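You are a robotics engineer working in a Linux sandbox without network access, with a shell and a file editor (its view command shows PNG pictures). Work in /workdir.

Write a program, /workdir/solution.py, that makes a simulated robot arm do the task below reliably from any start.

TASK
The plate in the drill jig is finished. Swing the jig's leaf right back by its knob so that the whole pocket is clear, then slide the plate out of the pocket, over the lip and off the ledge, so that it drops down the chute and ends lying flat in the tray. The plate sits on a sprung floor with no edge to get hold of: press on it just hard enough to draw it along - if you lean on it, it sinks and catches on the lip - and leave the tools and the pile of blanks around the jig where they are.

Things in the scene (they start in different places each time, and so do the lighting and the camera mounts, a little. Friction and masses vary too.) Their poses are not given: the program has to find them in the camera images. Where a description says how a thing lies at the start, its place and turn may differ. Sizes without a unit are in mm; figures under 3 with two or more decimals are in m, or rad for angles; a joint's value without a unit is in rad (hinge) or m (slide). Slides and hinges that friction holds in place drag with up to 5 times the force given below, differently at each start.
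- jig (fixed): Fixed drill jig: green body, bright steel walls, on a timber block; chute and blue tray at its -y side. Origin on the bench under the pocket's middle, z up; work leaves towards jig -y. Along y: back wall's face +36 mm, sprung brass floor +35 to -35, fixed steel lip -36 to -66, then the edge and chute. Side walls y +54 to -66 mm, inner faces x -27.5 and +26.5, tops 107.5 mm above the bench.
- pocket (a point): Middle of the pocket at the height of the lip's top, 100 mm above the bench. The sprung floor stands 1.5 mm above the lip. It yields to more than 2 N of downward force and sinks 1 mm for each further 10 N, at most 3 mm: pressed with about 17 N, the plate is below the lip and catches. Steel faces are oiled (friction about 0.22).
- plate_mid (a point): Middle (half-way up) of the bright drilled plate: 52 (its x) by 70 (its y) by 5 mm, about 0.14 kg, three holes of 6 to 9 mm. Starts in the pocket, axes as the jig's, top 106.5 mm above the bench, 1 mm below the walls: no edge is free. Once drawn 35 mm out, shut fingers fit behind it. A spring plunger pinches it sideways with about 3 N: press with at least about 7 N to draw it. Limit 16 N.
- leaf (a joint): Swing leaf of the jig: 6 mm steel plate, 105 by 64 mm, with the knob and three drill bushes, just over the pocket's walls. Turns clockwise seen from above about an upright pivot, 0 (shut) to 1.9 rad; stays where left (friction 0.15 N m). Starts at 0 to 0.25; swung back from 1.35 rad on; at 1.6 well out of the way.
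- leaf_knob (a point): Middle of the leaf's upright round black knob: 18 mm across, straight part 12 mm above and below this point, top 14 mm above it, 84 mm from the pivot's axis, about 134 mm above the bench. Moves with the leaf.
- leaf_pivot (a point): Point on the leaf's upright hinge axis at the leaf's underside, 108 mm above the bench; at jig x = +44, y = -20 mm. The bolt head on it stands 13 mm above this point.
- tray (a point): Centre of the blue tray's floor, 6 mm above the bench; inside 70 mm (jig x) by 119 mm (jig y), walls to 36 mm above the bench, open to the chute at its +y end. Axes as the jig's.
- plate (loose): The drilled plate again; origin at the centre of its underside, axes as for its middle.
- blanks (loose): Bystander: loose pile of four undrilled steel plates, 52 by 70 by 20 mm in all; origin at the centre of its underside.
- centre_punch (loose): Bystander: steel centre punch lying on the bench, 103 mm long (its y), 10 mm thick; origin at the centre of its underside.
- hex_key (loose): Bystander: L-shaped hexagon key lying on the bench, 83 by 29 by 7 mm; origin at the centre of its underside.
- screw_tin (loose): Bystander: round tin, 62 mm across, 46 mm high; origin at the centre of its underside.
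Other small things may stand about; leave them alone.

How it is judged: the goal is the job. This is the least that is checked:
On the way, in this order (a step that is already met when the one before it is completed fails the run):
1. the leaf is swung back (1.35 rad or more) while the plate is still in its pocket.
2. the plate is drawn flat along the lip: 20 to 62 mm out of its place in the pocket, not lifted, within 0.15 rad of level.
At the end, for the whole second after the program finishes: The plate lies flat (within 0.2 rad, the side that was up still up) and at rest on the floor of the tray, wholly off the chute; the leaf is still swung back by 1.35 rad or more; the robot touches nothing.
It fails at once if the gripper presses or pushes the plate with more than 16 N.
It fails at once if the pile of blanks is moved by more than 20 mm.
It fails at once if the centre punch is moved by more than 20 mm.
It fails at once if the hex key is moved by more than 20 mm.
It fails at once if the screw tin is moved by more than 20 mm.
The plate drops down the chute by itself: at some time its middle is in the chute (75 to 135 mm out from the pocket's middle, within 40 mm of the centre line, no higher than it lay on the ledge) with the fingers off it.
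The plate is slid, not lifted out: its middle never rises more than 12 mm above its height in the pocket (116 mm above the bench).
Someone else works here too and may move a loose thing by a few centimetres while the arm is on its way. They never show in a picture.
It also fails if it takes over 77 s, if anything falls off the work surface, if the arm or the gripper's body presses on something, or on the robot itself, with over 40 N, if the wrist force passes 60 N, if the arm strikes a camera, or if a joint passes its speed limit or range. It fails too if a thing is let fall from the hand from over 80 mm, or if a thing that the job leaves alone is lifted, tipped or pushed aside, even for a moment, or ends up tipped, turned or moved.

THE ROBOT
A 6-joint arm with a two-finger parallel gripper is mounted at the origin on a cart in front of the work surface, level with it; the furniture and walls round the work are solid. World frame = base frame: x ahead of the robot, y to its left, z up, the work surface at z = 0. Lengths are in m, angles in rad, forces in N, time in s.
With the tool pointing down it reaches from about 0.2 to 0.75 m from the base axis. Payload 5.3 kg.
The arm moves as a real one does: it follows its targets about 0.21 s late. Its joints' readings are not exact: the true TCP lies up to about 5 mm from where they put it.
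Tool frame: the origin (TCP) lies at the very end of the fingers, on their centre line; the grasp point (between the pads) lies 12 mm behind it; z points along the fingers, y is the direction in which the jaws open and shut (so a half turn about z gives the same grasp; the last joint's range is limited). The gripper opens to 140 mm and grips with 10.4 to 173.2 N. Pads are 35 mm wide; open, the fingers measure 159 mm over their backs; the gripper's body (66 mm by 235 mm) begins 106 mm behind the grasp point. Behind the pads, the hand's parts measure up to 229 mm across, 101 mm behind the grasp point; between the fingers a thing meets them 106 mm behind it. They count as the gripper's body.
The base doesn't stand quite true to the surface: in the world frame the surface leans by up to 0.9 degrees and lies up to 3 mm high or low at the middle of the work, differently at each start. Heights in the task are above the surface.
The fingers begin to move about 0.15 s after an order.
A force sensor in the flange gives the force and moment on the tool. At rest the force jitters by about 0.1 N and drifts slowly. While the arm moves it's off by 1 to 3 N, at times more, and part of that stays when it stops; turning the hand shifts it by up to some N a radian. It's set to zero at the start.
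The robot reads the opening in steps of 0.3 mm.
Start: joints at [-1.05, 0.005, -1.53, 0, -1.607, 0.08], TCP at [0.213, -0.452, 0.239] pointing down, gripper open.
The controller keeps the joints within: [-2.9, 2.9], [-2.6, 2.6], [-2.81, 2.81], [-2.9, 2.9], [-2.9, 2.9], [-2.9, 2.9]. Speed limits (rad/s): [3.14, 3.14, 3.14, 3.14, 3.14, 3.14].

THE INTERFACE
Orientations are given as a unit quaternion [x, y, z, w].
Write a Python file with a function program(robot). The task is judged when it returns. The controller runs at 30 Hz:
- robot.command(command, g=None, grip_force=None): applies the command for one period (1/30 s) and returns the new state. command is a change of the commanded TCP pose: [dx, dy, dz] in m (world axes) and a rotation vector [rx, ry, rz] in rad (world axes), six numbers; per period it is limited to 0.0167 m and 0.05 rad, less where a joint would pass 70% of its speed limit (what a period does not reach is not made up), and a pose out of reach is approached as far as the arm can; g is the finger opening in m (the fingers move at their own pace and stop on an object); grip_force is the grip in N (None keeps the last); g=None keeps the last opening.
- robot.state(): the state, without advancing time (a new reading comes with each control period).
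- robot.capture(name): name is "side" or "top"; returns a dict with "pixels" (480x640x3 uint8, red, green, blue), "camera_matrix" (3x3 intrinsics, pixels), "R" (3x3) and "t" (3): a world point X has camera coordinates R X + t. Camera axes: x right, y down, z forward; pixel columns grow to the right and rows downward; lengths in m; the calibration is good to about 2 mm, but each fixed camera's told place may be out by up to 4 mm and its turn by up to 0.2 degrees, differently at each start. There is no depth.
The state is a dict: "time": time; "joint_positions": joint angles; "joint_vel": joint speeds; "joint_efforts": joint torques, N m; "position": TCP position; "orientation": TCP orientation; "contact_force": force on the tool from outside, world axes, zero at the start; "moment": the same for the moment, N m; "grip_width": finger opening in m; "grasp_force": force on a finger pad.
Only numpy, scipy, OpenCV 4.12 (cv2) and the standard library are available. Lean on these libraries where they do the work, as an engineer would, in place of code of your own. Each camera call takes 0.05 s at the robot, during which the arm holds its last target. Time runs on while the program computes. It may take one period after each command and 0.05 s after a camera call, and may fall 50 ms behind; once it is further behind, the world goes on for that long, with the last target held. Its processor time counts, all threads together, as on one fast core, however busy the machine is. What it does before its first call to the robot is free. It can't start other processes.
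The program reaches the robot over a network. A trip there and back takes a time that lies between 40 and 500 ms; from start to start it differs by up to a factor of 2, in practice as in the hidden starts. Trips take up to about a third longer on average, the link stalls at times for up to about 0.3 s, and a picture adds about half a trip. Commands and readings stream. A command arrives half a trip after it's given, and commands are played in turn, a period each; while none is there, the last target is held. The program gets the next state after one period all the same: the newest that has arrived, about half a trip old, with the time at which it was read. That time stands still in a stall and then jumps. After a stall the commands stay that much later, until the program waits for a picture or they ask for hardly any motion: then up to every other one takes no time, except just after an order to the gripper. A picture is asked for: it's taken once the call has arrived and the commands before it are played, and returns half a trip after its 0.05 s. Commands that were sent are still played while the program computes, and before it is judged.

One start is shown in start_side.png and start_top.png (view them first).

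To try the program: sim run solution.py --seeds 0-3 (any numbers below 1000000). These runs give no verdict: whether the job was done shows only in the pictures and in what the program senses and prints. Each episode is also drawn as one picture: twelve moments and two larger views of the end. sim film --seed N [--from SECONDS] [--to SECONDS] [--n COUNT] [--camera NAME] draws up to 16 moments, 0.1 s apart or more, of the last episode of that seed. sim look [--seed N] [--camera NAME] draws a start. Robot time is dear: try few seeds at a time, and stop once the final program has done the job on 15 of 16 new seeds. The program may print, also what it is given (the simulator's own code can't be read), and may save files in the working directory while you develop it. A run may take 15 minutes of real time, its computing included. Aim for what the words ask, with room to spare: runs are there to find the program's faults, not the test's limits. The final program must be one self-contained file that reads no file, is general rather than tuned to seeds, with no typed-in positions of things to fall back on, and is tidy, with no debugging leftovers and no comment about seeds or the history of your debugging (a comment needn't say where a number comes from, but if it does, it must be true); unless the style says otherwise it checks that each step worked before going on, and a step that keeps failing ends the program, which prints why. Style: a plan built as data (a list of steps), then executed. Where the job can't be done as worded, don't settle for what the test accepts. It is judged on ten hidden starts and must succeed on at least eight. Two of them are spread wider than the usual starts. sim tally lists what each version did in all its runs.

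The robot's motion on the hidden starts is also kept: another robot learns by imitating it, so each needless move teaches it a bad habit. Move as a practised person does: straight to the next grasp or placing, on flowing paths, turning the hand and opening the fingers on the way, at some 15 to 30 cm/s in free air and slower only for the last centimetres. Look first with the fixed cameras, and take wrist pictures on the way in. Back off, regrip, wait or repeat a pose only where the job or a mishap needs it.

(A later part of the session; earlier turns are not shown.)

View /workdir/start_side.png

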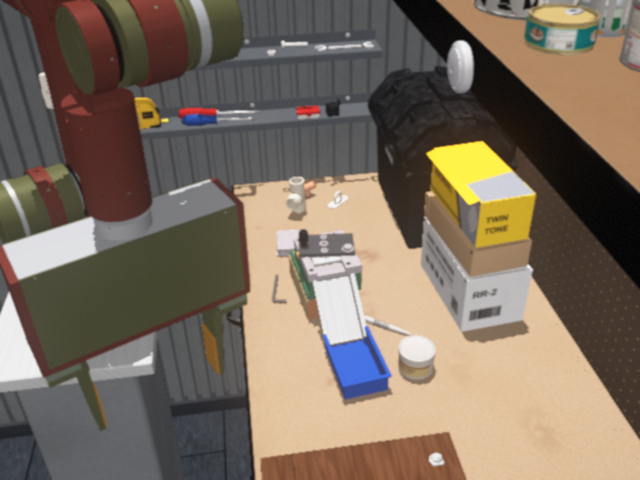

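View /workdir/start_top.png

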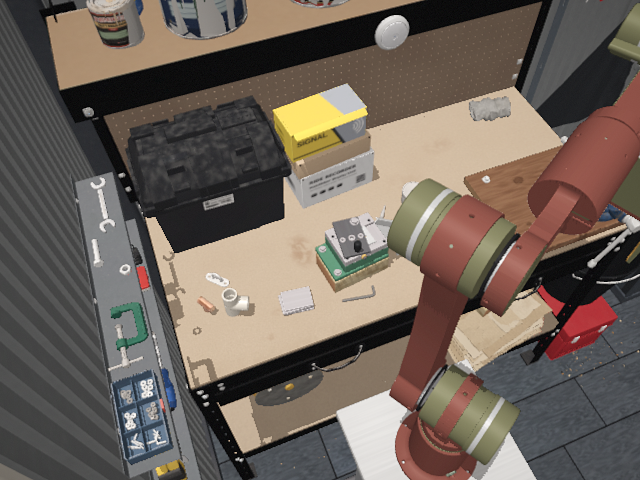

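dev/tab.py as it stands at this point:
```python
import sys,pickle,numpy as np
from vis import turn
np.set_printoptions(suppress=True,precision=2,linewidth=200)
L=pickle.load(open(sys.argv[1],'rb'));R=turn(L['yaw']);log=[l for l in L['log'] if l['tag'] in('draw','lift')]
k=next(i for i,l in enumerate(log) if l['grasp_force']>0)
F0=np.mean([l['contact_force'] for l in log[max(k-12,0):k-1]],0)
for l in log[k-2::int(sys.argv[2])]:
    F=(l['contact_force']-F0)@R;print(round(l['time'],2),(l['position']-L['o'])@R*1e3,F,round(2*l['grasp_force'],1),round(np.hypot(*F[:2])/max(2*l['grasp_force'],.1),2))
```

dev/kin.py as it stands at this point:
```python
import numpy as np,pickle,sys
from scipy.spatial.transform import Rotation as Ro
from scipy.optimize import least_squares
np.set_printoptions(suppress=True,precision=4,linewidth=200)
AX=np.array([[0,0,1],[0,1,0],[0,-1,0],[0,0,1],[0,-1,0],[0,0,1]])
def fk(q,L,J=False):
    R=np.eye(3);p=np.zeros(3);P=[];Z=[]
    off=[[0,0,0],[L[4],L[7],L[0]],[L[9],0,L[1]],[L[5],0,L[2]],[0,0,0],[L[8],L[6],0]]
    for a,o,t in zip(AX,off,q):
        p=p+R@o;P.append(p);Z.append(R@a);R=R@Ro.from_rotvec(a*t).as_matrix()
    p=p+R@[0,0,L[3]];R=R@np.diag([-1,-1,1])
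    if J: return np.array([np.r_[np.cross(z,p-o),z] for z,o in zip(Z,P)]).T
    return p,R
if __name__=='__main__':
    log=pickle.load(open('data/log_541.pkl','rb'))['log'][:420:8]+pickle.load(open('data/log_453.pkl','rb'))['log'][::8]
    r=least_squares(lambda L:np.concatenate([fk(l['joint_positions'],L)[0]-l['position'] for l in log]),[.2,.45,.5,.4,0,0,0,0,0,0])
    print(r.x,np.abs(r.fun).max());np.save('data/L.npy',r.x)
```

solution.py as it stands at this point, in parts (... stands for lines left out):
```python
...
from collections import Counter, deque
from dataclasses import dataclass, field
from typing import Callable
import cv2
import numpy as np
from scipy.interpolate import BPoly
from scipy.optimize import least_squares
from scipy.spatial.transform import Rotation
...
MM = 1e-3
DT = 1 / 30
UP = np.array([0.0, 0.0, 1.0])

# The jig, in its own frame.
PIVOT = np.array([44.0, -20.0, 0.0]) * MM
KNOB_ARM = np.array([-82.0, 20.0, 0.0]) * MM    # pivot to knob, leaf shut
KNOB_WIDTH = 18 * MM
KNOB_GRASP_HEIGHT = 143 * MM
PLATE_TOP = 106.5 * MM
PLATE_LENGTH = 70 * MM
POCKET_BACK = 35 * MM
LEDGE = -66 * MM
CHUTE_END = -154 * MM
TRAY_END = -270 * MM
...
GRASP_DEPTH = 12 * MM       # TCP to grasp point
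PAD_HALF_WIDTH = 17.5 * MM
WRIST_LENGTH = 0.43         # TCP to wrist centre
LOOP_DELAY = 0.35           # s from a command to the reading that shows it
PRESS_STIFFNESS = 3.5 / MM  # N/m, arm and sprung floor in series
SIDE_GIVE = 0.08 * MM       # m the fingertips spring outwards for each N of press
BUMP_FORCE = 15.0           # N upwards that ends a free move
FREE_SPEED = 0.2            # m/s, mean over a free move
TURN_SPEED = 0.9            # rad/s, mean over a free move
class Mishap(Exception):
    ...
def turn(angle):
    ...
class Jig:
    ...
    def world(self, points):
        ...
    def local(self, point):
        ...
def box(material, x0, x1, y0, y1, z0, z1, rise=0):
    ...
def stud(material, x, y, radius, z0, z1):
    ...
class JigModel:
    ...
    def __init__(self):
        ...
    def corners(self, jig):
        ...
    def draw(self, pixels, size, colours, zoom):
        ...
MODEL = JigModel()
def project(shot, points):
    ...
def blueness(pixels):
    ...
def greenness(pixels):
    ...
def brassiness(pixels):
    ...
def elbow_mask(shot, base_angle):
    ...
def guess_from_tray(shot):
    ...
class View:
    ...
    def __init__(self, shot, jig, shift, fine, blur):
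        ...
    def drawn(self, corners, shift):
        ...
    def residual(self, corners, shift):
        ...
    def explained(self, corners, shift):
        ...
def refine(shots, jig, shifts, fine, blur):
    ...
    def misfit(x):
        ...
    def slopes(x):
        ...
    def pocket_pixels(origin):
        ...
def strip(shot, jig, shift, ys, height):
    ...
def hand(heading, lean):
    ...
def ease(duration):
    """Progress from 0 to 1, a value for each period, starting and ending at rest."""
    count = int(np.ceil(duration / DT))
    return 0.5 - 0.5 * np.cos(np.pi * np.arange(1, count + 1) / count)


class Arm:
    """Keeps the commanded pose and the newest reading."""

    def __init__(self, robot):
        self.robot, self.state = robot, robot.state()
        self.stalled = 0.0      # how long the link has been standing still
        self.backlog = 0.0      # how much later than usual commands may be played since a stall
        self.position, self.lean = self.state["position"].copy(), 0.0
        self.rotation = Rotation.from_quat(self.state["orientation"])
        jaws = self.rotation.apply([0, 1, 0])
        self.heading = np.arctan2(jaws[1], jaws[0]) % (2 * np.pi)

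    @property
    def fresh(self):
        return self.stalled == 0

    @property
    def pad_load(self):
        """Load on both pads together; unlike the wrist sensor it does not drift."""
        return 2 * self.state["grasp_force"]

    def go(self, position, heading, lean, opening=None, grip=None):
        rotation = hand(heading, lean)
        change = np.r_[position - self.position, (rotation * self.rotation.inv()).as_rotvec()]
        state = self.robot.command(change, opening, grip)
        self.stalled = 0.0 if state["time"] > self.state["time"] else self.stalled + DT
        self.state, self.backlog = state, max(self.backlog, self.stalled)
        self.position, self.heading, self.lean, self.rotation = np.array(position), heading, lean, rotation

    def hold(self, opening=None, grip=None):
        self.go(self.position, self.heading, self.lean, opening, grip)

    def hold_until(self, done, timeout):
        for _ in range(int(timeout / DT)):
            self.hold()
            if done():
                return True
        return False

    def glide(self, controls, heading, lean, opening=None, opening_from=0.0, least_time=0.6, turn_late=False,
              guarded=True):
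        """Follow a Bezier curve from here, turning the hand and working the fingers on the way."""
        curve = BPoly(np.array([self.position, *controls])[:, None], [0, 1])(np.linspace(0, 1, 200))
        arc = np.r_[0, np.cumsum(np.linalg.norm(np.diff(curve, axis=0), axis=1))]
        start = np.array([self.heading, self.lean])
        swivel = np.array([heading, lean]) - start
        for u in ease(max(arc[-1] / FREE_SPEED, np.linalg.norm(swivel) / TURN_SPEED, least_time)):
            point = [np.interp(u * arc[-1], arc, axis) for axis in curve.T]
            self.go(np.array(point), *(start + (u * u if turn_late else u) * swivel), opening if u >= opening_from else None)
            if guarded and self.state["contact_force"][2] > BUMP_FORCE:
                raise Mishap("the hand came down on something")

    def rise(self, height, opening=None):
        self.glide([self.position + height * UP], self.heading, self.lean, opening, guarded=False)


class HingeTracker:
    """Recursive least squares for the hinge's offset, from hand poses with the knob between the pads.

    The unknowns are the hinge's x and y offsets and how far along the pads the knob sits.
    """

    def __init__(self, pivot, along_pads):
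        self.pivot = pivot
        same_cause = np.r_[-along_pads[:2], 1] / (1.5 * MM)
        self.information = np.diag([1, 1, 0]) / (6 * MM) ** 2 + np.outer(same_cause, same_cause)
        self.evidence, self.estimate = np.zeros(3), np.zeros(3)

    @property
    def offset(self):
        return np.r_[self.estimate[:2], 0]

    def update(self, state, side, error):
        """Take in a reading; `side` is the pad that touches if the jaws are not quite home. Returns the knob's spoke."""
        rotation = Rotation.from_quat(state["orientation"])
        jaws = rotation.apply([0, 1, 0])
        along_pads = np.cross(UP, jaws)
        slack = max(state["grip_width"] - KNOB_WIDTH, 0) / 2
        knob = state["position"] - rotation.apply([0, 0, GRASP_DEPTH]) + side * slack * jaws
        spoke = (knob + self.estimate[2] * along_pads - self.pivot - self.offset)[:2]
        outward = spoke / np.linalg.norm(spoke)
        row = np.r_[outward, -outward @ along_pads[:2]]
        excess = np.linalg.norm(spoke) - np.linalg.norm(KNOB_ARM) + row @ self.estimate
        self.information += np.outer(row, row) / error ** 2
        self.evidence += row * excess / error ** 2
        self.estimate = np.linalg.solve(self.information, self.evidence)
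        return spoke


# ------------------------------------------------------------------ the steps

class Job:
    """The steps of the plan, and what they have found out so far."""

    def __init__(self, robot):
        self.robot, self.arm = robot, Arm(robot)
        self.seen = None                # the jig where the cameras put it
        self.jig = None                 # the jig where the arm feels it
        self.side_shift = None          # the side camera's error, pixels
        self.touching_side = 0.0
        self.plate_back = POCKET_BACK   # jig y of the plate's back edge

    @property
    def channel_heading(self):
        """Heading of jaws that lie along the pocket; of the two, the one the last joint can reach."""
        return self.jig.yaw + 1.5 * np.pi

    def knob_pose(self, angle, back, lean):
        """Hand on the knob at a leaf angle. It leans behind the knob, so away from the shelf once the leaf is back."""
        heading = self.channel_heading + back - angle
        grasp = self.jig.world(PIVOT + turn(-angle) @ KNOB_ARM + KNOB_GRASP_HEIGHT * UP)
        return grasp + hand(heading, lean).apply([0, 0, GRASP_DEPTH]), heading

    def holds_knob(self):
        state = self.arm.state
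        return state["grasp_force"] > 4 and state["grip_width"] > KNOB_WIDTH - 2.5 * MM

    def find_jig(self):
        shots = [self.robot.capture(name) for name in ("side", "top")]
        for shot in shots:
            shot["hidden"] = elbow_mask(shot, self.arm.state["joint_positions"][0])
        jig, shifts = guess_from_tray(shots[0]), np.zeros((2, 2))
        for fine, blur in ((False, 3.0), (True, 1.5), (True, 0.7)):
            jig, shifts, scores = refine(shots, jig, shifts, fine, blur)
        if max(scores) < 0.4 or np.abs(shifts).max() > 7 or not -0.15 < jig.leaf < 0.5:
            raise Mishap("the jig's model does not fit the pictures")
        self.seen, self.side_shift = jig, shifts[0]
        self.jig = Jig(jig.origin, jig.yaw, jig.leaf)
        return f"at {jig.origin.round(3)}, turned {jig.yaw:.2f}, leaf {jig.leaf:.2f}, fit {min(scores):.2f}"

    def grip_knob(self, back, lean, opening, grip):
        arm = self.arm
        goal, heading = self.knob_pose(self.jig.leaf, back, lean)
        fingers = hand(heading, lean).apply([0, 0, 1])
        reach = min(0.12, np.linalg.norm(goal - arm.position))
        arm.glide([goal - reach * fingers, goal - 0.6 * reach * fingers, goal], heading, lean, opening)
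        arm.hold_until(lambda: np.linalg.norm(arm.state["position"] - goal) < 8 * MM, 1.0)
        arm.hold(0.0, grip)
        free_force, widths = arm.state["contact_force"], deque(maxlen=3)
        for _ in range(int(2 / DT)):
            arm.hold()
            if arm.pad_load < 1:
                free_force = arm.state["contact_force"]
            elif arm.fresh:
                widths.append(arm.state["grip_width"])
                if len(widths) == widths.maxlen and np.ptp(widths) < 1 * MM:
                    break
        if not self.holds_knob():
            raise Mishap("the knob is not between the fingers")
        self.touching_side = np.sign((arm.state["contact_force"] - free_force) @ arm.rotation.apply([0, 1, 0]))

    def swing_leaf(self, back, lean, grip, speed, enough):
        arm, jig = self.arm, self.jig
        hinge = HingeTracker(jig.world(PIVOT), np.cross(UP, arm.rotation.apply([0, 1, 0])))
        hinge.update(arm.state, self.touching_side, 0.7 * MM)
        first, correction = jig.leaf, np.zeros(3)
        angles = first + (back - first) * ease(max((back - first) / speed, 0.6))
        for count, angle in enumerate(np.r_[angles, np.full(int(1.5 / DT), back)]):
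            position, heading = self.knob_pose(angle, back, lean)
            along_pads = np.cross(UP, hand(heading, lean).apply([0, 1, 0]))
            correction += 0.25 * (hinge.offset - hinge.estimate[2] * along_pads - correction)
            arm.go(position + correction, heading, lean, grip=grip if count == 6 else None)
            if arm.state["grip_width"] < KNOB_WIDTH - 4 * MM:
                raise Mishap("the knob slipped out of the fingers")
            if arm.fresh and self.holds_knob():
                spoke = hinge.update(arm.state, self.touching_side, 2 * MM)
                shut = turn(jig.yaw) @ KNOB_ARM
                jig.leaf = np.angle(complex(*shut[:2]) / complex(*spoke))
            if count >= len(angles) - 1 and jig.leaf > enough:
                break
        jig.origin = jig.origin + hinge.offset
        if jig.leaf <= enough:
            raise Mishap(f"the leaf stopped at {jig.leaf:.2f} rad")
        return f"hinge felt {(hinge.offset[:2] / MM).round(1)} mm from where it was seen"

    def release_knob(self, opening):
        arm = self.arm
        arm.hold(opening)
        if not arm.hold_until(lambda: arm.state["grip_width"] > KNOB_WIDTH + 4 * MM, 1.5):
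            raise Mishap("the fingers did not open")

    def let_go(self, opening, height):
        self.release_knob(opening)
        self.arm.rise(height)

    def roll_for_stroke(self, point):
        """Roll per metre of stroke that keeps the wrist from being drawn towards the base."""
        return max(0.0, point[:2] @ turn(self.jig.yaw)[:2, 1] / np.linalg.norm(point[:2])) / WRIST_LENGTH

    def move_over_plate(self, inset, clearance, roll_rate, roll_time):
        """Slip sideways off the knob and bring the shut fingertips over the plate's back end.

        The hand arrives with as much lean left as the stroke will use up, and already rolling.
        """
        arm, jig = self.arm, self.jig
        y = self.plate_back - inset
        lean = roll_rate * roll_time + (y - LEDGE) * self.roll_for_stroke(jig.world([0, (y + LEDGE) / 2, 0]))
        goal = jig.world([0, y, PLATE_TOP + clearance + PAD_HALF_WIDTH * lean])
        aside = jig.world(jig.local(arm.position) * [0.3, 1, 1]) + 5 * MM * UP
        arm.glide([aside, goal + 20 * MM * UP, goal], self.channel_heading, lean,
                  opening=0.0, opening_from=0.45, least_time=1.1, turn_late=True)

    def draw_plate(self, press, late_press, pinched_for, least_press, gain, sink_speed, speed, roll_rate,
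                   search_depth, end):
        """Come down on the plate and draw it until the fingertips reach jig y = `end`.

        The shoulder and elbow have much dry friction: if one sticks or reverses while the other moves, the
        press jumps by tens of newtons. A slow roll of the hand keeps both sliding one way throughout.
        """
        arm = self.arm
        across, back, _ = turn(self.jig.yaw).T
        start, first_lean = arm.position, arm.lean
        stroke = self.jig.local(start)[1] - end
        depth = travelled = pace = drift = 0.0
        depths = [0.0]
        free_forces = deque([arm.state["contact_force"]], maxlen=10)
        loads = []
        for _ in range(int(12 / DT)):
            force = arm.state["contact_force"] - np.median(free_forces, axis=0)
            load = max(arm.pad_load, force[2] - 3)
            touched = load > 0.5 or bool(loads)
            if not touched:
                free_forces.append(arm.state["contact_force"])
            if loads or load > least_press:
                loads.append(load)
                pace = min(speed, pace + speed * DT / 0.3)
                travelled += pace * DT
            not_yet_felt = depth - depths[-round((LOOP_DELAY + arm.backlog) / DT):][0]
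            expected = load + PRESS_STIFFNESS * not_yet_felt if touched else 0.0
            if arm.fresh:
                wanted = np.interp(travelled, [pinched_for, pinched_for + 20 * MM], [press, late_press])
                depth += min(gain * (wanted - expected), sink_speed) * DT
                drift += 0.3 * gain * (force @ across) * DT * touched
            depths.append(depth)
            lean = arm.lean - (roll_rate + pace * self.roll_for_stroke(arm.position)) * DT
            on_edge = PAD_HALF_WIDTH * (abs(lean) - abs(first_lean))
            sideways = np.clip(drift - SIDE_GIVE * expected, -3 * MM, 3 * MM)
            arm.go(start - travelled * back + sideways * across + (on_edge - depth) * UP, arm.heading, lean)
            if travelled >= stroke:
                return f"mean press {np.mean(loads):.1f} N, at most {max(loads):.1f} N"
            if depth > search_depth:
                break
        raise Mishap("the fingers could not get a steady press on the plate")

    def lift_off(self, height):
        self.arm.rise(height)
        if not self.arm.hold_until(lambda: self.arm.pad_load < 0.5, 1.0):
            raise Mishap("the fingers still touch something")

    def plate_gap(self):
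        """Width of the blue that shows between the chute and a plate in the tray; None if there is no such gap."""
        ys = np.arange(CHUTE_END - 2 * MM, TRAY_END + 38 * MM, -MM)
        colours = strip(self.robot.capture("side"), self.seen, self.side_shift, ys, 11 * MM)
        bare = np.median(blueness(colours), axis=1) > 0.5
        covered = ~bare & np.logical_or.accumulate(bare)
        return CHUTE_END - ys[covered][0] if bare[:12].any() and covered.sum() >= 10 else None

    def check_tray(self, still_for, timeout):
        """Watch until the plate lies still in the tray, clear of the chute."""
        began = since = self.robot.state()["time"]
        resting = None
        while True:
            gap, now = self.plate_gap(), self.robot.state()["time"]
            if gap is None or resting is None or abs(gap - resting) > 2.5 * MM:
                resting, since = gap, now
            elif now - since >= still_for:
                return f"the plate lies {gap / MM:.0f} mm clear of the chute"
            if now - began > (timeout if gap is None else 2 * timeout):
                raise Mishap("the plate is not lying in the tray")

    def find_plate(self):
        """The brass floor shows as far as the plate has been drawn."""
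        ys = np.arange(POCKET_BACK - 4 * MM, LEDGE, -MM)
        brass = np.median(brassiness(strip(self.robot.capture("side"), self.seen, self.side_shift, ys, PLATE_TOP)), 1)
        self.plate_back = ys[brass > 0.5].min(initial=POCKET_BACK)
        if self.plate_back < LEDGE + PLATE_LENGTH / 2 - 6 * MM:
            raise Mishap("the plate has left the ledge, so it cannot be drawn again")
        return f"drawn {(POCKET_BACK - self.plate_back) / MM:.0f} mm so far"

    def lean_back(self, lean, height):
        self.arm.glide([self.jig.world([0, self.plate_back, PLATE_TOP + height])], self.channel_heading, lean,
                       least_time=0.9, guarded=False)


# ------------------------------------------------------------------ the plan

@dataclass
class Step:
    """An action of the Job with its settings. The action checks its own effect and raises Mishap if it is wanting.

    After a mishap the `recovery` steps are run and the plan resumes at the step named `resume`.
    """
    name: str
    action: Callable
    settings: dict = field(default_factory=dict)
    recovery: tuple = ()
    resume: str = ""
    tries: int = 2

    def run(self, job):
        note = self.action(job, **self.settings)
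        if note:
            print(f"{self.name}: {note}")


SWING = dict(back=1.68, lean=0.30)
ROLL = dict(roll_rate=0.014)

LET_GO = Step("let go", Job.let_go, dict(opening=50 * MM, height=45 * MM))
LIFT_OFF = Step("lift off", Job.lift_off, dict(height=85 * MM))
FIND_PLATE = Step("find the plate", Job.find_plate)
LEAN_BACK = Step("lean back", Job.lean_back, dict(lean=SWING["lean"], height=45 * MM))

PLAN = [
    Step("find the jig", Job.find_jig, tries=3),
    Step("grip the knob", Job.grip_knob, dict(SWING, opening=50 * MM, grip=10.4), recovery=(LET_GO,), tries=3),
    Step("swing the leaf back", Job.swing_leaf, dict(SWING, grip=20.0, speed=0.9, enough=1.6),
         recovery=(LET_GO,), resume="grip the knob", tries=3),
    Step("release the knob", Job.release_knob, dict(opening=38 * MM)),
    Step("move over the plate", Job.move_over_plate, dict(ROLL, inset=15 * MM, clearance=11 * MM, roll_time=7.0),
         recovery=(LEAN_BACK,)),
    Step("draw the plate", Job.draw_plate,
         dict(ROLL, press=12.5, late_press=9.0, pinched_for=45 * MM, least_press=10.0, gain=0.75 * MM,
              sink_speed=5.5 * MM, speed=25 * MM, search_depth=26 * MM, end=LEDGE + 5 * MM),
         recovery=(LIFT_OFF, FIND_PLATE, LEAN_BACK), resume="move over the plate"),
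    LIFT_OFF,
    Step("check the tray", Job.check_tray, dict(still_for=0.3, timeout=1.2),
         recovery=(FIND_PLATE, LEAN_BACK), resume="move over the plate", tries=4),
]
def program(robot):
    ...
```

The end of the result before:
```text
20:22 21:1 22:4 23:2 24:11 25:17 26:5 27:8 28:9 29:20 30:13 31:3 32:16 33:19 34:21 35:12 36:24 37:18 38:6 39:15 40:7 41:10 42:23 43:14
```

```bash
cd /workdir; mkdir -p old; mv data/log_* old/; cat > dev/stat.py <<'E'
import sys,pickle,numpy as np
sys.path.insert(0,'.')
from solution import *
for f in sys.argv[1:]:
    L=pickle.load(open(f,'rb'));R=turn(L['yaw']);log=[l for l in L['log'] if l['tag'] in('draw','lift')]
    k=next(i for i,l in enumerate(log) if l['grasp_force']>0)
    F0=np.mean([l['contact_force'] for l in log[max(k-12,0):k-1]],0)
    P=np.array([(l['position']-L['o'])@R*1e3 for l in log]);F=np.array([(l['contact_force']-F0)@R for l in log]);N=np.array([2*l['grasp_force'] for l in log])
    lean=np.arccos(-Rotation.from_quat(log[k]['orientation']).as_matrix()[2,2]);tr=P[k,1]-P[:,1]
    m=(tr>1)&(tr<28);dN=np.diff(N)*((tr[1:]>50)&(tr[1:]<76));t=np.array([l['time'] for l in log])
    print(f[9:],'dz %.1f t_touch %.1f lean %.2f | early N %.1f-%.1f ratio %.2f Fx %.1f | maxN %.1f max|F| %.1f | step at %.0f, last contact %.0f | stale %d'%(P[k,2]-106.5-17.5*lean,t[k]-t[0],lean,N[m].min(),N[m].max(),np.mean(F[m,1]/N[m]),F[m,0].mean(),N.max(),np.sqrt(N**2+F[:,0]**2+F[:,1]**2).max(),tr[1+dN.argmin()],tr[N>3].max(),(np.diff(t)==0).sum()))
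E
mv dev/stat.py dev/stats_.py; cat solution.py dev/wrap.py > dev/logged.py; sim run dev/logged.py --seeds 28,37,42,33,20,24 | grep -v drawn; python3 dev/stats_.py data/log_* ; python3 dev/stats_.py old/log_{541_176,513_122,495_246}.pkl
```

```text
seed 28: ran (15.97 s, 0.25 s of it while the program computed)
  peaks (forces smoothed over 0.04 s; joint_speed as a share of its limit): {'wrist_N': 22.25, 'joint_speed': 0.59}
  printed:
    find the jig: at [ 0.513  0.127 -0.   ], turned -0.20, leaf 0.18, fit 0.82
    swing the leaf back: hinge felt [ 4.  -2.5] mm from where it was seen
    draw the plate: mean press 11.2 N, at most 12.4 N
    check the tray: the plate lies 39 mm clear of the chute
    done
    data/log_513_327.pkl
seed 37: ran (16.72 s, 0.33 s of it while the program computed)
  peaks (forces smoothed over 0.04 s; joint_speed as a share of its limit): {'wrist_N': 19.52, 'joint_speed': 0.59}
  printed:
    find the jig: at [ 0.475  0.016 -0.001], turned 0.09, leaf 0.04, fit 0.80
    swing the leaf back: hinge felt [1.4 1.8] mm from where it was seen
    draw the plate: mean press 12.0 N, at most 13.1 N
    check the tray: the plate lies 30 mm clear of the chute
    done
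    data/log_475_215.pkl
seed 42: ran (16.54 s, 0.42 s of it while the program computed)
  peaks (forces smoothed over 0.04 s; joint_speed as a share of its limit): {'wrist_N': 20.43, 'joint_speed': 0.55}
  printed:
    find the jig: at [ 0.498 -0.103  0.001], turned 0.08, leaf 0.11, fit 0.51
    swing the leaf back: hinge felt [ 3.9 -1.3] mm from where it was seen
    draw the plate: mean press 11.2 N, at most 12.9 N
    check the tray: the plate lies 29 mm clear of the chute
    done
    data/log_497_96.pkl
seed 33: ran (16.58 s, 0.29 s of it while the program computed)
  peaks (forces smoothed over 0.04 s; joint_speed as a share of its limit): {'wrist_N': 22.01, 'joint_speed': 0.6}
  printed:
    find the jig: at [ 0.496  0.028 -0.   ], turned -0.11, leaf 0.13, fit 0.83
    swing the leaf back: hinge felt [6.1 3.2] mm from where it was seen
    draw the plate: mean press 11.6 N, at most 12.7 N
    check the tray: the plate lies 37 mm clear of the chute
    done
    data/log_496_228.pkl
seed 20: ran (16.06 s, 0.33 s of it while the program computed)
  peaks (forces smoothed over 0.04 s; joint_speed as a share of its limit): {'wrist_N': 20.68, 'joint_speed': 0.57}
  printed:
    find the jig: at [ 0.451 -0.096 -0.   ], turned 0.02, leaf 0.11, fit 0.61
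    swing the leaf back: hinge felt [1.8 5.1] mm from where it was seen
    draw the plate: mean press 12.1 N, at most 13.1 N
    check the tray: the plate lies 33 mm clear of the chute
    done
    data/log_450_103.pkl
seed 24: ran (15.72 s, 0.47 s of it while the program computed)
  peaks (forces smoothed over 0.04 s; joint_speed as a share of its limit): {'wrist_N': 21.9, 'joint_speed': 0.58}
  printed:
    find the jig: at [ 0.471 -0.053 -0.003], turned 0.00, leaf 0.20, fit 0.75
    swing the leaf back: hinge felt [ 5.6 -0.8] mm from where it was seen
    draw the plate: mean press 10.8 N, at most 11.6 N
    check the tray: the plate lies 34 mm clear of the chute
    done
    data/log_470_147.pkl
6 run
450_103.pkl dz 3.7 t_touch 1.6 lean 0.08 | early N 12.3-12.7 ratio 0.34 Fx -2.2 | maxN 13.1 max|F| 13.8 | step at 72, last contact 75 | stale 0
470_147.pkl dz 4.9 t_touch 1.4 lean 0.08 | early N 11.3-11.6 ratio 0.30 Fx -1.1 | maxN 11.6 max|F| 12.3 | step at 72, last contact 79 | stale 0
475_215.pkl dz 1.4 t_touch 2.1 lean 0.07 | early N 11.5-12.9 ratio 0.30 Fx -1.3 | maxN 13.1 max|F| 13.6 | step at 71, last contact 79 | stale 0
496_228.pkl dz 1.5 t_touch 2.2 lean 0.10 | early N 10.9-12.3 ratio 0.33 Fx -1.0 | maxN 12.7 max|F| 13.0 | step at 71, last contact 79 | stale 0
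497_96.pkl dz 2.9 t_touch 2.0 lean 0.08 | early N 0.0-12.9 ratio nan Fx -2.5 | maxN 12.9 max|F| 14.2 | step at 72, last contact 75 | stale 4
513_327.pkl dz 5.5 t_touch 1.3 lean 0.16 | early N 0.0-12.0 ratio nan Fx -0.2 | maxN 12.4 max|F| 12.8 | step at 72, last contact 79 | stale 0
41_176.pkl dz 3.8 t_touch 1.6 lean 0.11 | early N 10.6-11.7 ratio 0.41 Fx -1.0 | maxN 11.9 max|F| 12.7 | step at 72, last contact 78 | stale 0
13_122.pkl dz 0.2 t_touch 2.3 lean 0.07 | early N 11.0-11.7 ratio 0.38 Fx -1.1 | maxN 11.7 max|F| 12.7 | step at 72, last contact 78 | stale 0
95_246.pkl dz 0.7 t_touch 2.3 lean 0.08 | early N 11.2-12.1 ratio 0.39 Fx -1.0 | maxN 13.3 max|F| 13.8 | step at 71, last contact 78 | stale 0
/workdir/dev/stats_.py:11: RuntimeWarning: divide by zero encountered in divide
  print(f[9:],'dz %.1f t_touch %.1f lean %.2f | early N %.1f-%.1f ratio %.2f Fx %.1f | maxN %.1f max|F| %.1f | step at %.0f, last contact %.0f | stale %d'%(P[k,2]-106.5-17.5*lean,t[k]-t[0],lean,N[m].min(),N[m].max(),np.mean(F[m,1]/N[m]),F[m,0].mean(),N.max(),np.sqrt(N**2+F[:,0]**2+F[:,1]**2).max(),tr[1+dN.argmin()],tr[N>3].max(),(np.diff(t)==0).sum()))
numpy/_core/_methods.py:134: RuntimeWarning: invalid value encountered in reduce
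  ret = umr_sum(arr, axis, dtype, out, keepdims, where=where)
```

```bash
cd /workdir; python3 dev/pl.py data/log_497_96.pkl move,draw,lift; cp pics/plot.png pics/a.png; python3 dev/pl.py data/log_513_327.pkl;  python3 dev/tab.py old/log_495_246.pkl 1 | tail -28;python3 dev/tab.py data/log_513_327.pkl 2 | head -40
```

View /workdir/pics/a.png

View /workdir/pics/plot.png

```text
13.97 [  0.01 -45.75 106.12] [-0.81  3.17 10.26] 11.0 0.3
14.01 [  0.01 -46.59 106.13] [-0.64  2.88 10.69] 10.9 0.27
14.04 [  0.01 -47.43 106.15] [-0.9   3.16 10.54] 10.9 0.3
14.07 [  0.01 -48.28 106.15] [-1.24  3.09 10.59] 10.8 0.31
14.11 [  0.01 -49.14 106.18] [-0.79  3.05 10.19] 10.7 0.29
14.14 [  0.   -49.98 106.19] [-1.03  2.63 10.32] 10.6 0.27
14.18 [  0.01 -50.84 106.19] [-0.19  2.49  9.97] 10.3 0.24
14.21 [ -0.02 -51.72 106.13] [1.43 0.81 2.07] 0.0 16.39
14.24 [ -0.37 -52.61 105.7 ] [-1.15  3.27  9.1 ] 13.3 0.26
14.28 [ -0.35 -53.47 105.73] [-0.08  2.34  6.81] 7.6 0.31
14.31 [ -0.37 -54.33 105.73] [0.24 2.29 6.84] 7.6 0.3
14.34 [ -0.36 -55.17 105.74] [0.32 2.14 6.74] 7.5 0.29
14.38 [ -0.39 -56.03 105.73] [0.15 2.15 7.12] 7.4 0.29
14.41 [ -0.4  -56.89 105.73] [0.12 1.86 7.03] 7.4 0.25
14.44 [ -0.36 -57.72 105.73] [-0.15  2.03  6.83] 7.5 0.27
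14.47 [ -0.3  -58.5  105.75] [-0.12  1.7   5.77] 6.3 0.27
14.51 [ -0.35 -59.2  105.8 ] [0.24 1.54 1.84] 2.6 0.61
14.54 [ -0.57 -59.8  106.  ] [ 0.16  0.76 -0.41] 1.2 0.67
14.57 [ -0.86 -60.3  106.71] [-0.02  0.11 -0.98] 1.0 0.12
14.61 [ -1.13 -60.72 108.05] [ 0.06 -0.57 -0.98] 0.9 0.68
14.64 [ -1.39 -61.04 109.92] [-0.37 -0.9  -1.32] 0.8 1.15
14.68 [ -1.61 -61.29 112.37] [-0.08 -1.04 -1.56] 0.8 1.28
14.71 [ -1.81 -61.49 115.41] [-0.5  -0.55 -1.31] 0.7 0.99
14.74 [ -1.98 -61.61 119.11] [-0.64  0.39 -2.32] 0.0 7.5
14.78 [ -2.03 -61.7  123.74] [ 0.02 -0.05 -1.95] 0.0 0.53
14.81 [ -1.94 -61.75 129.08] [ 0.36 -0.36 -1.44] 0.0 5.12
14.84 [ -1.73 -61.8  134.91] [-0.62 -0.81 -1.28] 0.0 10.18
14.88 [ -1.52 -61.82 141.01] [-0.26 -0.2  -0.65] 0.0 3.23
9.07 [  0.15  19.79 115.11] [-0.   -0.27  0.13] 0.0 2.67
9.13 [  0.24  19.86 114.8 ] [-0.06  0.01  0.19] 0.1 0.51
9.2 [  0.14  19.74 114.58] [0.38 0.15 1.35] 1.6 0.26
9.27 [  0.17  19.76 114.39] [-0.21 -0.01  2.68] 2.7 0.08
9.33 [  0.18  19.78 114.18] [-0.39 -0.36  3.87] 4.1 0.13
9.4 [  0.17  19.78 114.  ] [-0.45 -0.69  5.26] 5.3 0.16
9.47 [  0.17  19.8  113.85] [-0.31 -0.98  6.42] 6.3 0.16
9.53 [  0.17  19.8  113.74] [-0.25 -1.15  6.95] 7.1 0.17
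9.6 [  0.18  19.79 113.64] [-0.31 -1.23  7.35] 7.7 0.16
9.67 [  0.19  19.81 113.55] [-0.41 -0.83  7.96] 8.2 0.11
9.73 [  0.19  19.8  113.48] [-0.52 -1.09  8.57] 8.8 0.14
9.8 [  0.2   19.8  113.41] [-0.68 -1.34  9.14] 9.3 0.16
9.87 [  0.21  19.8  113.33] [-1.03 -1.2   9.6 ] 9.7 0.16
9.93 [  0.21  19.8  113.27] [-0.96 -1.27  9.91] 10.0 0.16
10.0 [  0.21  19.81 113.22] [-1.05 -1.31 10.07] 10.3 0.16
10.07 [  0.21  19.81 113.18] [-0.85 -1.14 10.25] 10.4 0.14
10.13 [  0.22  19.78 113.13] [-1.   -0.83 10.86] 10.8 0.12
10.2 [  0.23  19.76 113.12] [-1.19  0.28 10.64] 10.8 0.11
10.27 [  0.24  19.69 113.1 ] [-1.05  1.84 10.36] 10.5 0.2
10.33 [  0.24  19.51 113.07] [-0.79  3.08  9.94] 10.0 0.32
10.4 [  0.25  18.69 113.02] [-0.84  3.59  9.49] 10.1 0.37
10.47 [  0.25  17.44 112.96] [-0.14  3.46  9.84] 10.3 0.34
10.53 [  0.27  16.03 112.9 ] [-0.55  3.28 10.2 ] 10.5 0.32
10.6 [  0.28  14.52 112.82] [-1.03  3.52 10.45] 10.8 0.34
10.67 [  0.29  12.95 112.74] [-0.35  3.12 10.7 ] 11.0 0.29
10.73 [  0.31  11.34 112.67] [-0.78  3.36 10.38] 11.1 0.31
10.8 [  0.32   9.71 112.6 ] [-0.5   3.52 10.66] 11.3 0.32
10.87 [  0.33   8.04 112.53] [-0.22  3.94 11.34] 11.4 0.35
10.93 [  0.33   6.4  112.47] [-0.22  4.   11.15] 11.5 0.35
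11.0 [  0.34   4.74 112.43] [-0.26  3.37 11.69] 11.6 0.29
11.07 [  0.36   3.07 112.35] [-0.25  3.69 11.45] 11.7 0.32
11.13 [  0.36   1.41 112.29] [-0.13  3.15 11.74] 11.8 0.27
11.2 [  0.38  -0.26 112.24] [-0.15  3.95 11.92] 11.8 0.33
11.27 [  0.38  -1.94 112.17] [-0.01  3.72 11.35] 11.9 0.31
11.33 [  0.4   -3.6  112.12] [ 0.24  4.09 11.74] 11.9 0.34
11.4 [  0.41  -5.28 112.06] [ 0.37  3.55 12.01] 12.0 0.3
11.47 [  0.41  -6.96 111.99] [ 0.15  4.16 12.41] 12.0 0.35
11.53 [  0.43  -8.64 111.95] [-0.14  3.72 12.26] 12.0 0.31
11.6 [  0.41 -10.58 111.86] [-0.47  2.39 12.06] 12.2 0.2
11.67 [  0.37 -12.4  111.77] [-0.32  2.66 12.25] 12.4 0.22
```

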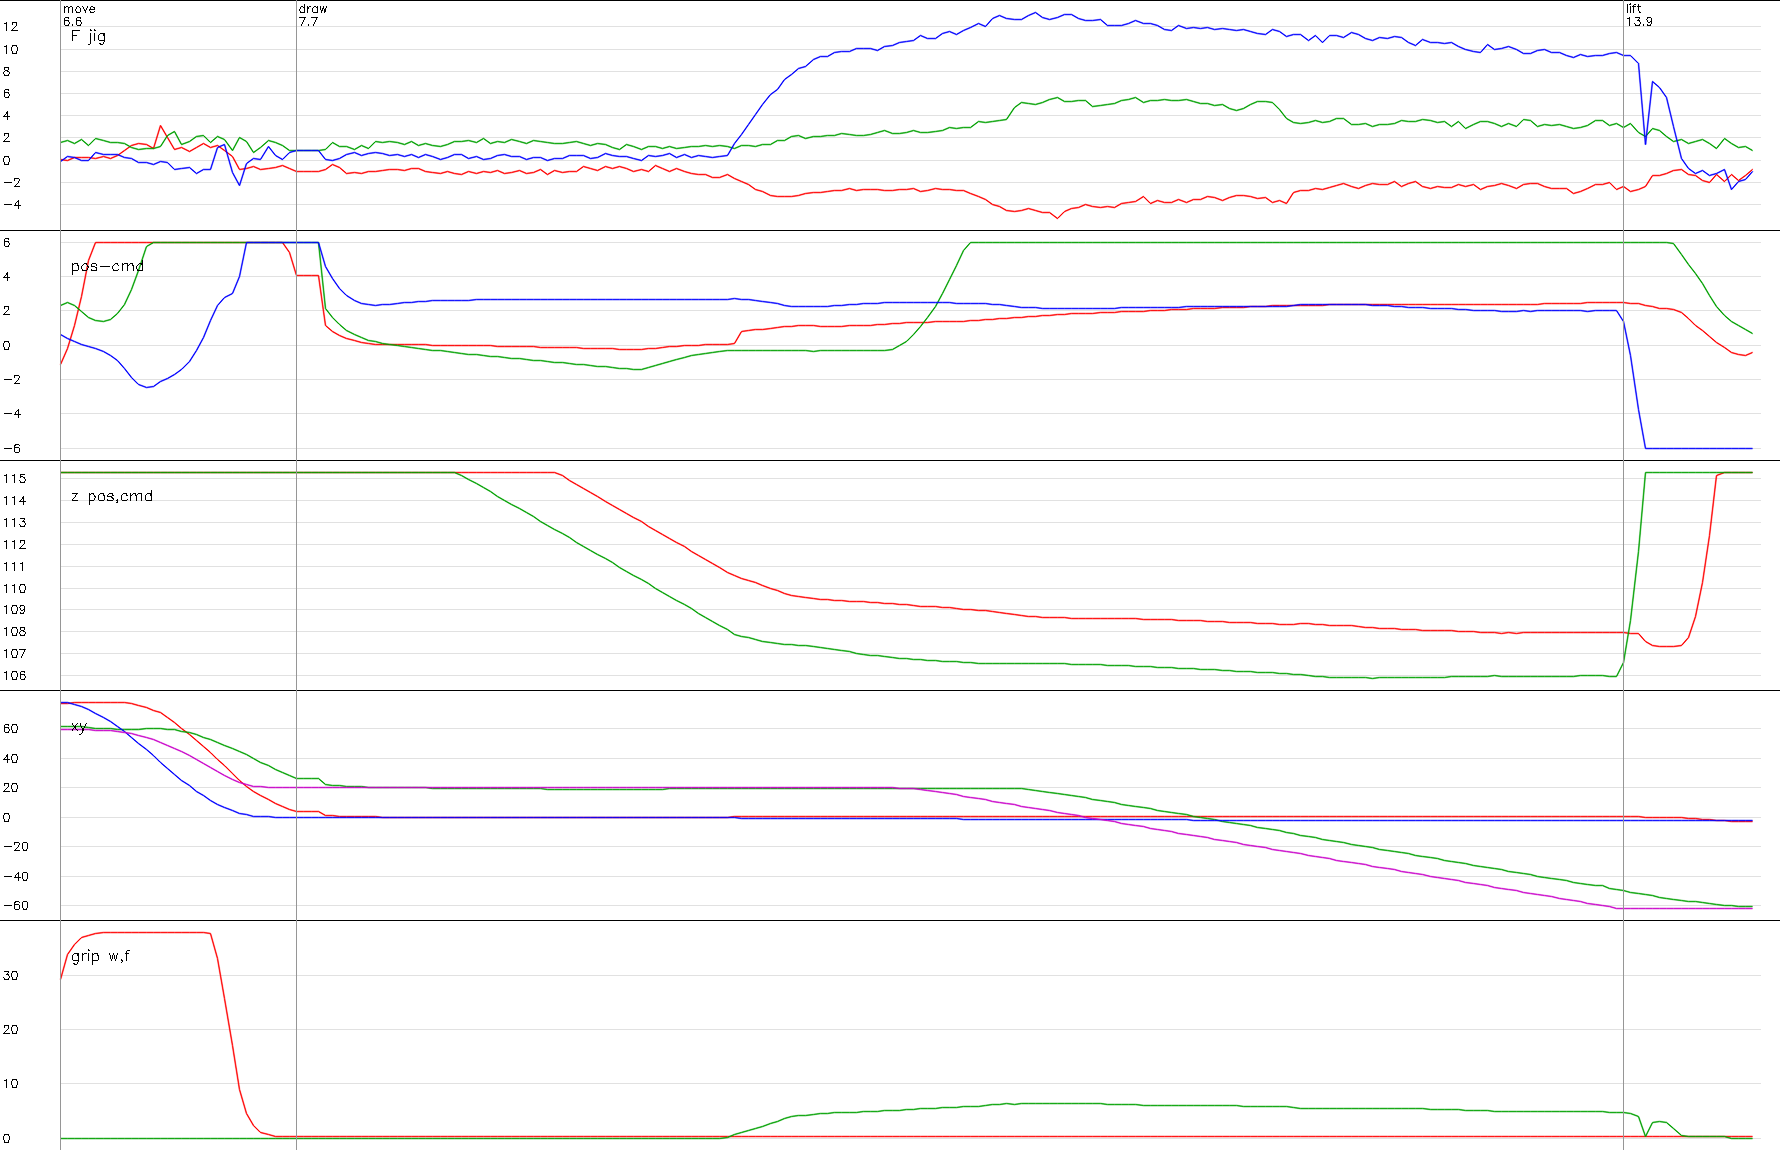

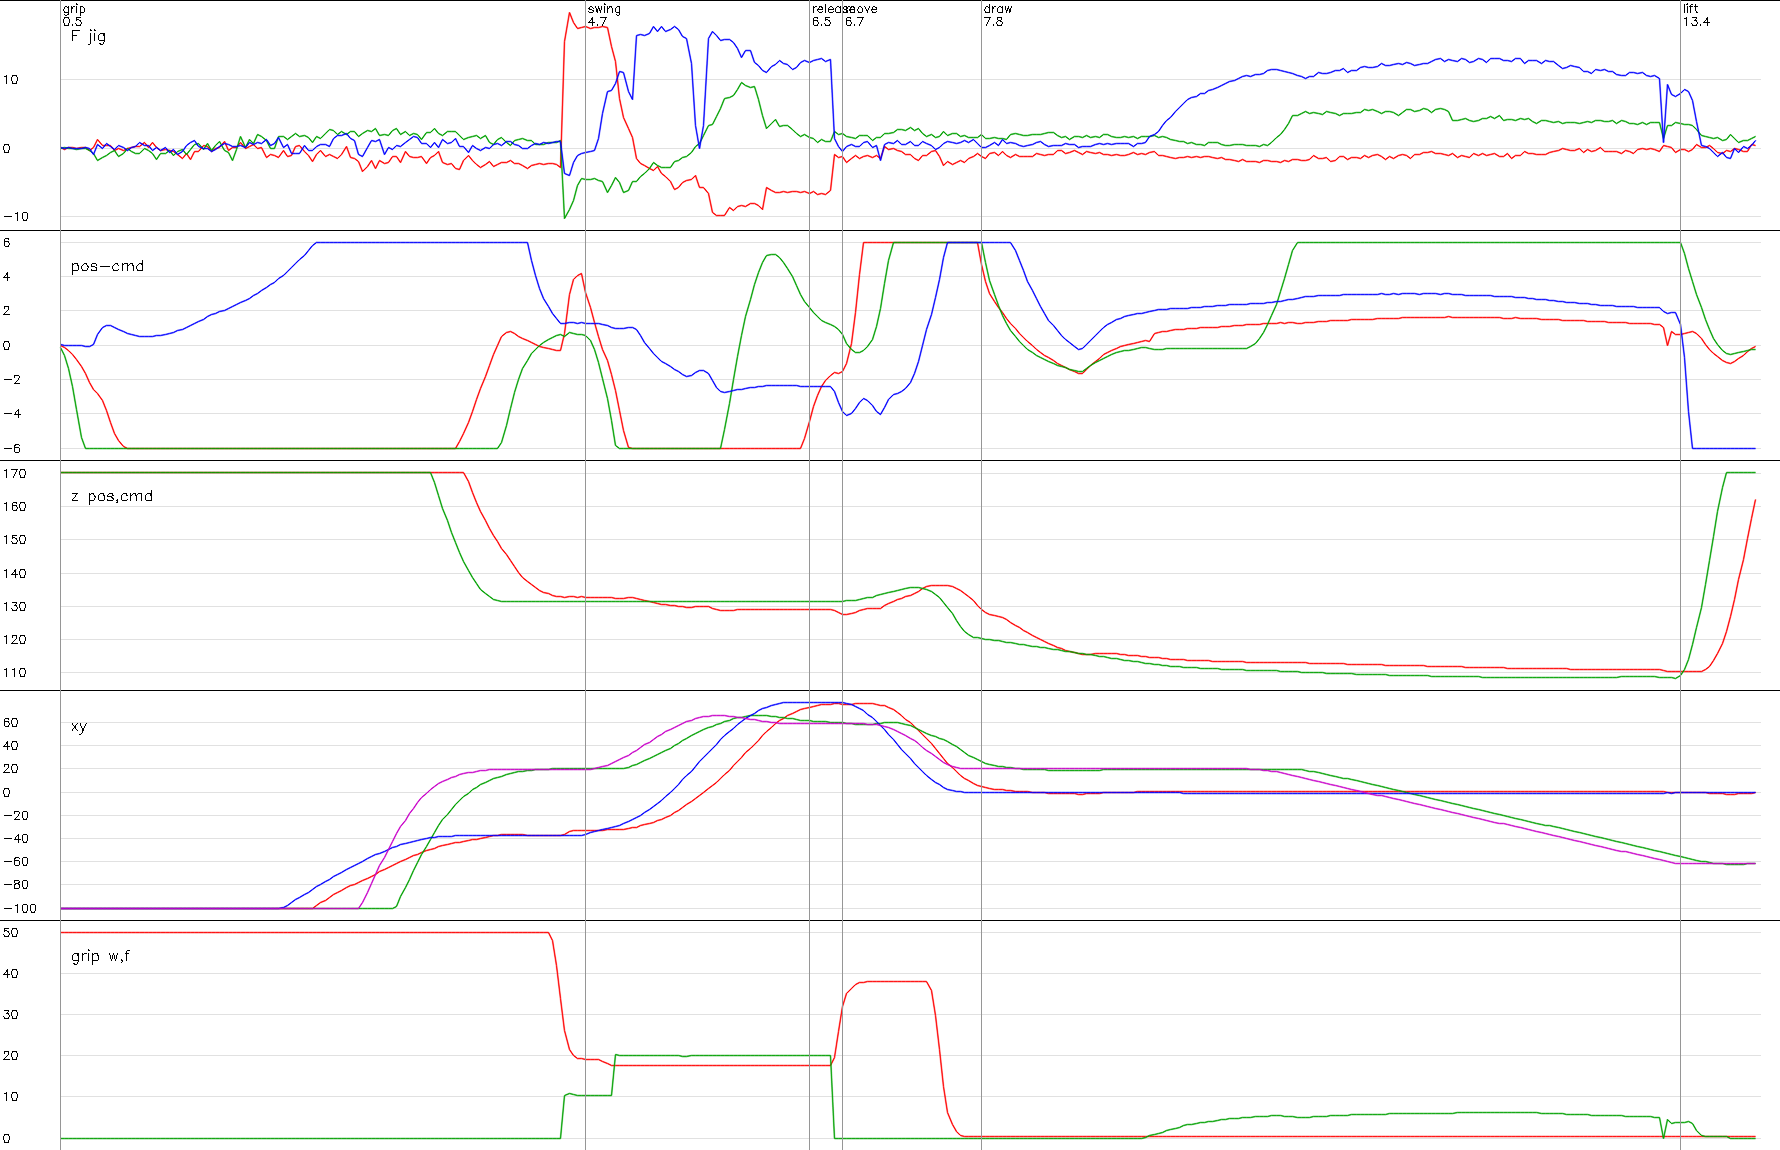

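```bash
cd /workdir; python3 - <<'E'
s=open('solution.py').read()
def rep(a,b):
    global s
    assert s.count(a)==1,a
    s=s.replace(a,b)
rep("KNOB_GRASP_HEIGHT = 143","KNOB_GRASP_HEIGHT = 145")
rep("(u * u if turn_late else u)","u ** turn_delay")
rep("turn_late=False","turn_delay=1")
rep("""        arm.glide([aside, goal + 20 * MM * UP, goal], self.channel_heading, lean,
                  opening=0.0, opening_from=0.45, least_time=1.1, turn_late=True)""","""        above = goal + 20 * MM * UP
        arm.glide([aside, above, above, goal], self.channel_heading, lean,
                  opening=0.0, opening_from=0.45, least_time=1.2, turn_delay=TD)""")
rep("[pinched_for, pinched_for + 20 * MM]","[pinched_for, pinched_for + 12 * MM]")
rep("late_press=9.0, pinched_for=45 * MM","late_press=6.0, pinched_for=40 * MM")
rep("end=LEDGE + 5 * MM","end=LEDGE + 2 * MM")
rep("clearance=11 * MM","clearance=12 * MM")
rep("lean=0.30","lean=0.33")
open('solution.py','w').write(s)
E
cat > dev/rev.py <<'E'
import sys;sys.path.insert(0,'.')
from kin import *
import solution as S
from solution import *
L=np.load('data/L.npy')
def ik(q,p,R):
    for _ in range(6):
        a,b=fk(q,L);q=q+np.linalg.solve(fk(q,L,1),np.r_[p-a,(R*Ro.from_matrix(b).inv()).as_rotvec()])
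    return q
class Fake:
    def __init__(s):
        s.q=np.array([-1.05,.005,-1.53,0,-1.607,.08]);s.p,R=fk(s.q,L);s.R=Ro.from_matrix(R);s.t=0;s.Q=[];s.P=[];s.m=0
    def state(s):return dict(time=s.t,position=s.p,orientation=s.R.as_quat(),contact_force=np.zeros(3),grasp_force=0)
    def command(s,c,g=None,f=None):
        s.m=max(s.m,np.linalg.norm(c[:3])/.0167,np.linalg.norm(c[3:])/.05)
        s.p=s.p+c[:3];s.R=Ro.from_rotvec(c[3:])*s.R;s.t+=DT;s.q=ik(s.q,s.p,s.R);s.Q.append(s.q);s.P.append((s.p,s.R));return s.state()
def since(q):
    return 1e3*(q[-1]-q[np.r_[0,1+np.flatnonzero(np.diff(q)<0)][-1]])
B=np.array([[x,y,-.118-z] for x in(-.033,.033) for y in(-.1175,.1175) for z in(0,.02)])
for x,y,yaw in((.5,0,0),(.513,.127,-.2),(.45,.14,-.3),(.57,.1,-.3),(.57,-.12,-.3),(.57,-.12,.3),(.44,-.13,.3),(.57,.1,.3)):
  out=[]
  for S.TD in(2,3,4):
    r=Fake();j=Job(r);j.jig=Jig(np.array([x,y,0]),yaw,.0);a=j.arm
    p,h=j.knob_pose(0,**SWING);f=hand(h,SWING['lean']).apply([0,0,1]);a.glide([p-.12*f,p-.072*f,p],h,SWING['lean'])
    for u in ease(1.68/.9):a.go(*j.knob_pose(1.68*u,**SWING),SWING['lean'])
    n=len(r.Q);j.move_over_plate(**PLAN[4].settings);Q=np.array(r.Q)
    out.append((round(since(Q[n:,1])),round(since(Q[n:,2]))))
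    if S.TD==3:
        body=np.vstack([p+R.apply(B) for p,R in r.P]);low=body[body[:,2]<.27]
        wr=max((p+R.apply([0,0,-.43]))[0] for p,R in r.P)
        loc=np.array([j.jig.local(p) for p,R in r.P[n:]]);k=np.argmax(loc[0,1]-loc[:,1]>.008)
        ex='lean %.2f body x %.3f wrist x %.3f q6 %.2f..%.2f cmd %.2f qd %.2f aside %.0f'%(a.lean,low[:,0].max(),wr,Q[:,5].min(),Q[:,5].max(),r.m,np.abs(np.diff(Q,axis=0)).max()*30/3.14,1e3*(loc[0,0]-loc[k,0]))
  print(x,y,yaw,out,ex)
E
python3 dev/rev.py
```

```text
0.5 0 0 [(115, 104), (148, 133), (169, 151)] lean 0.10 body x 0.590 wrist x 0.477 q6 -1.92..0.26 cmd 0.94 qd 0.62 aside 41
0.513 0.127 -0.2 [(37, 16), (54, 40), (67, 58)] lean 0.18 body x 0.616 wrist x 0.463 q6 -1.47..0.79 cmd 0.94 qd 0.65 aside 40
0.45 0.14 -0.3 [(25, 4), (35, 14), (43, 25)] lean 0.20 body x 0.569 wrist x 0.408 q6 -1.30..1.01 cmd 0.94 qd 0.66 aside 40
0.57 0.1 -0.3 [(34, 16), (48, 38), (60, 56)] lean 0.18 body x 0.689 wrist x 0.528 q6 -1.42..0.80 cmd 0.94 qd 0.64 aside 40
0.57 -0.12 -0.3 [(94, 100), (125, 133), (144, 155)] lean 0.11 body x 0.689 wrist x 0.531 q6 -1.80..0.34 cmd 0.94 qd 0.61 aside 41
0.57 -0.12 0.3 [(135, 132), (156, 153), (169, 165)] lean 0.10 body x 0.670 wrist x 0.588 q6 -2.34..0.08 cmd 0.94 qd 0.52 aside 41
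0.44 -0.13 0.3 [(150, 109), (171, 124), (183, 132)] lean 0.10 body x 0.540 wrist x 0.458 q6 -2.45..0.08 cmd 0.94 qd 0.54 aside 41
0.57 0.1 0.3 [(119, 123), (149, 154), (167, 172)] lean 0.10 body x 0.670 wrist x 0.588 q6 -2.01..0.08 cmd 0.94 qd 0.58 aside 41
```

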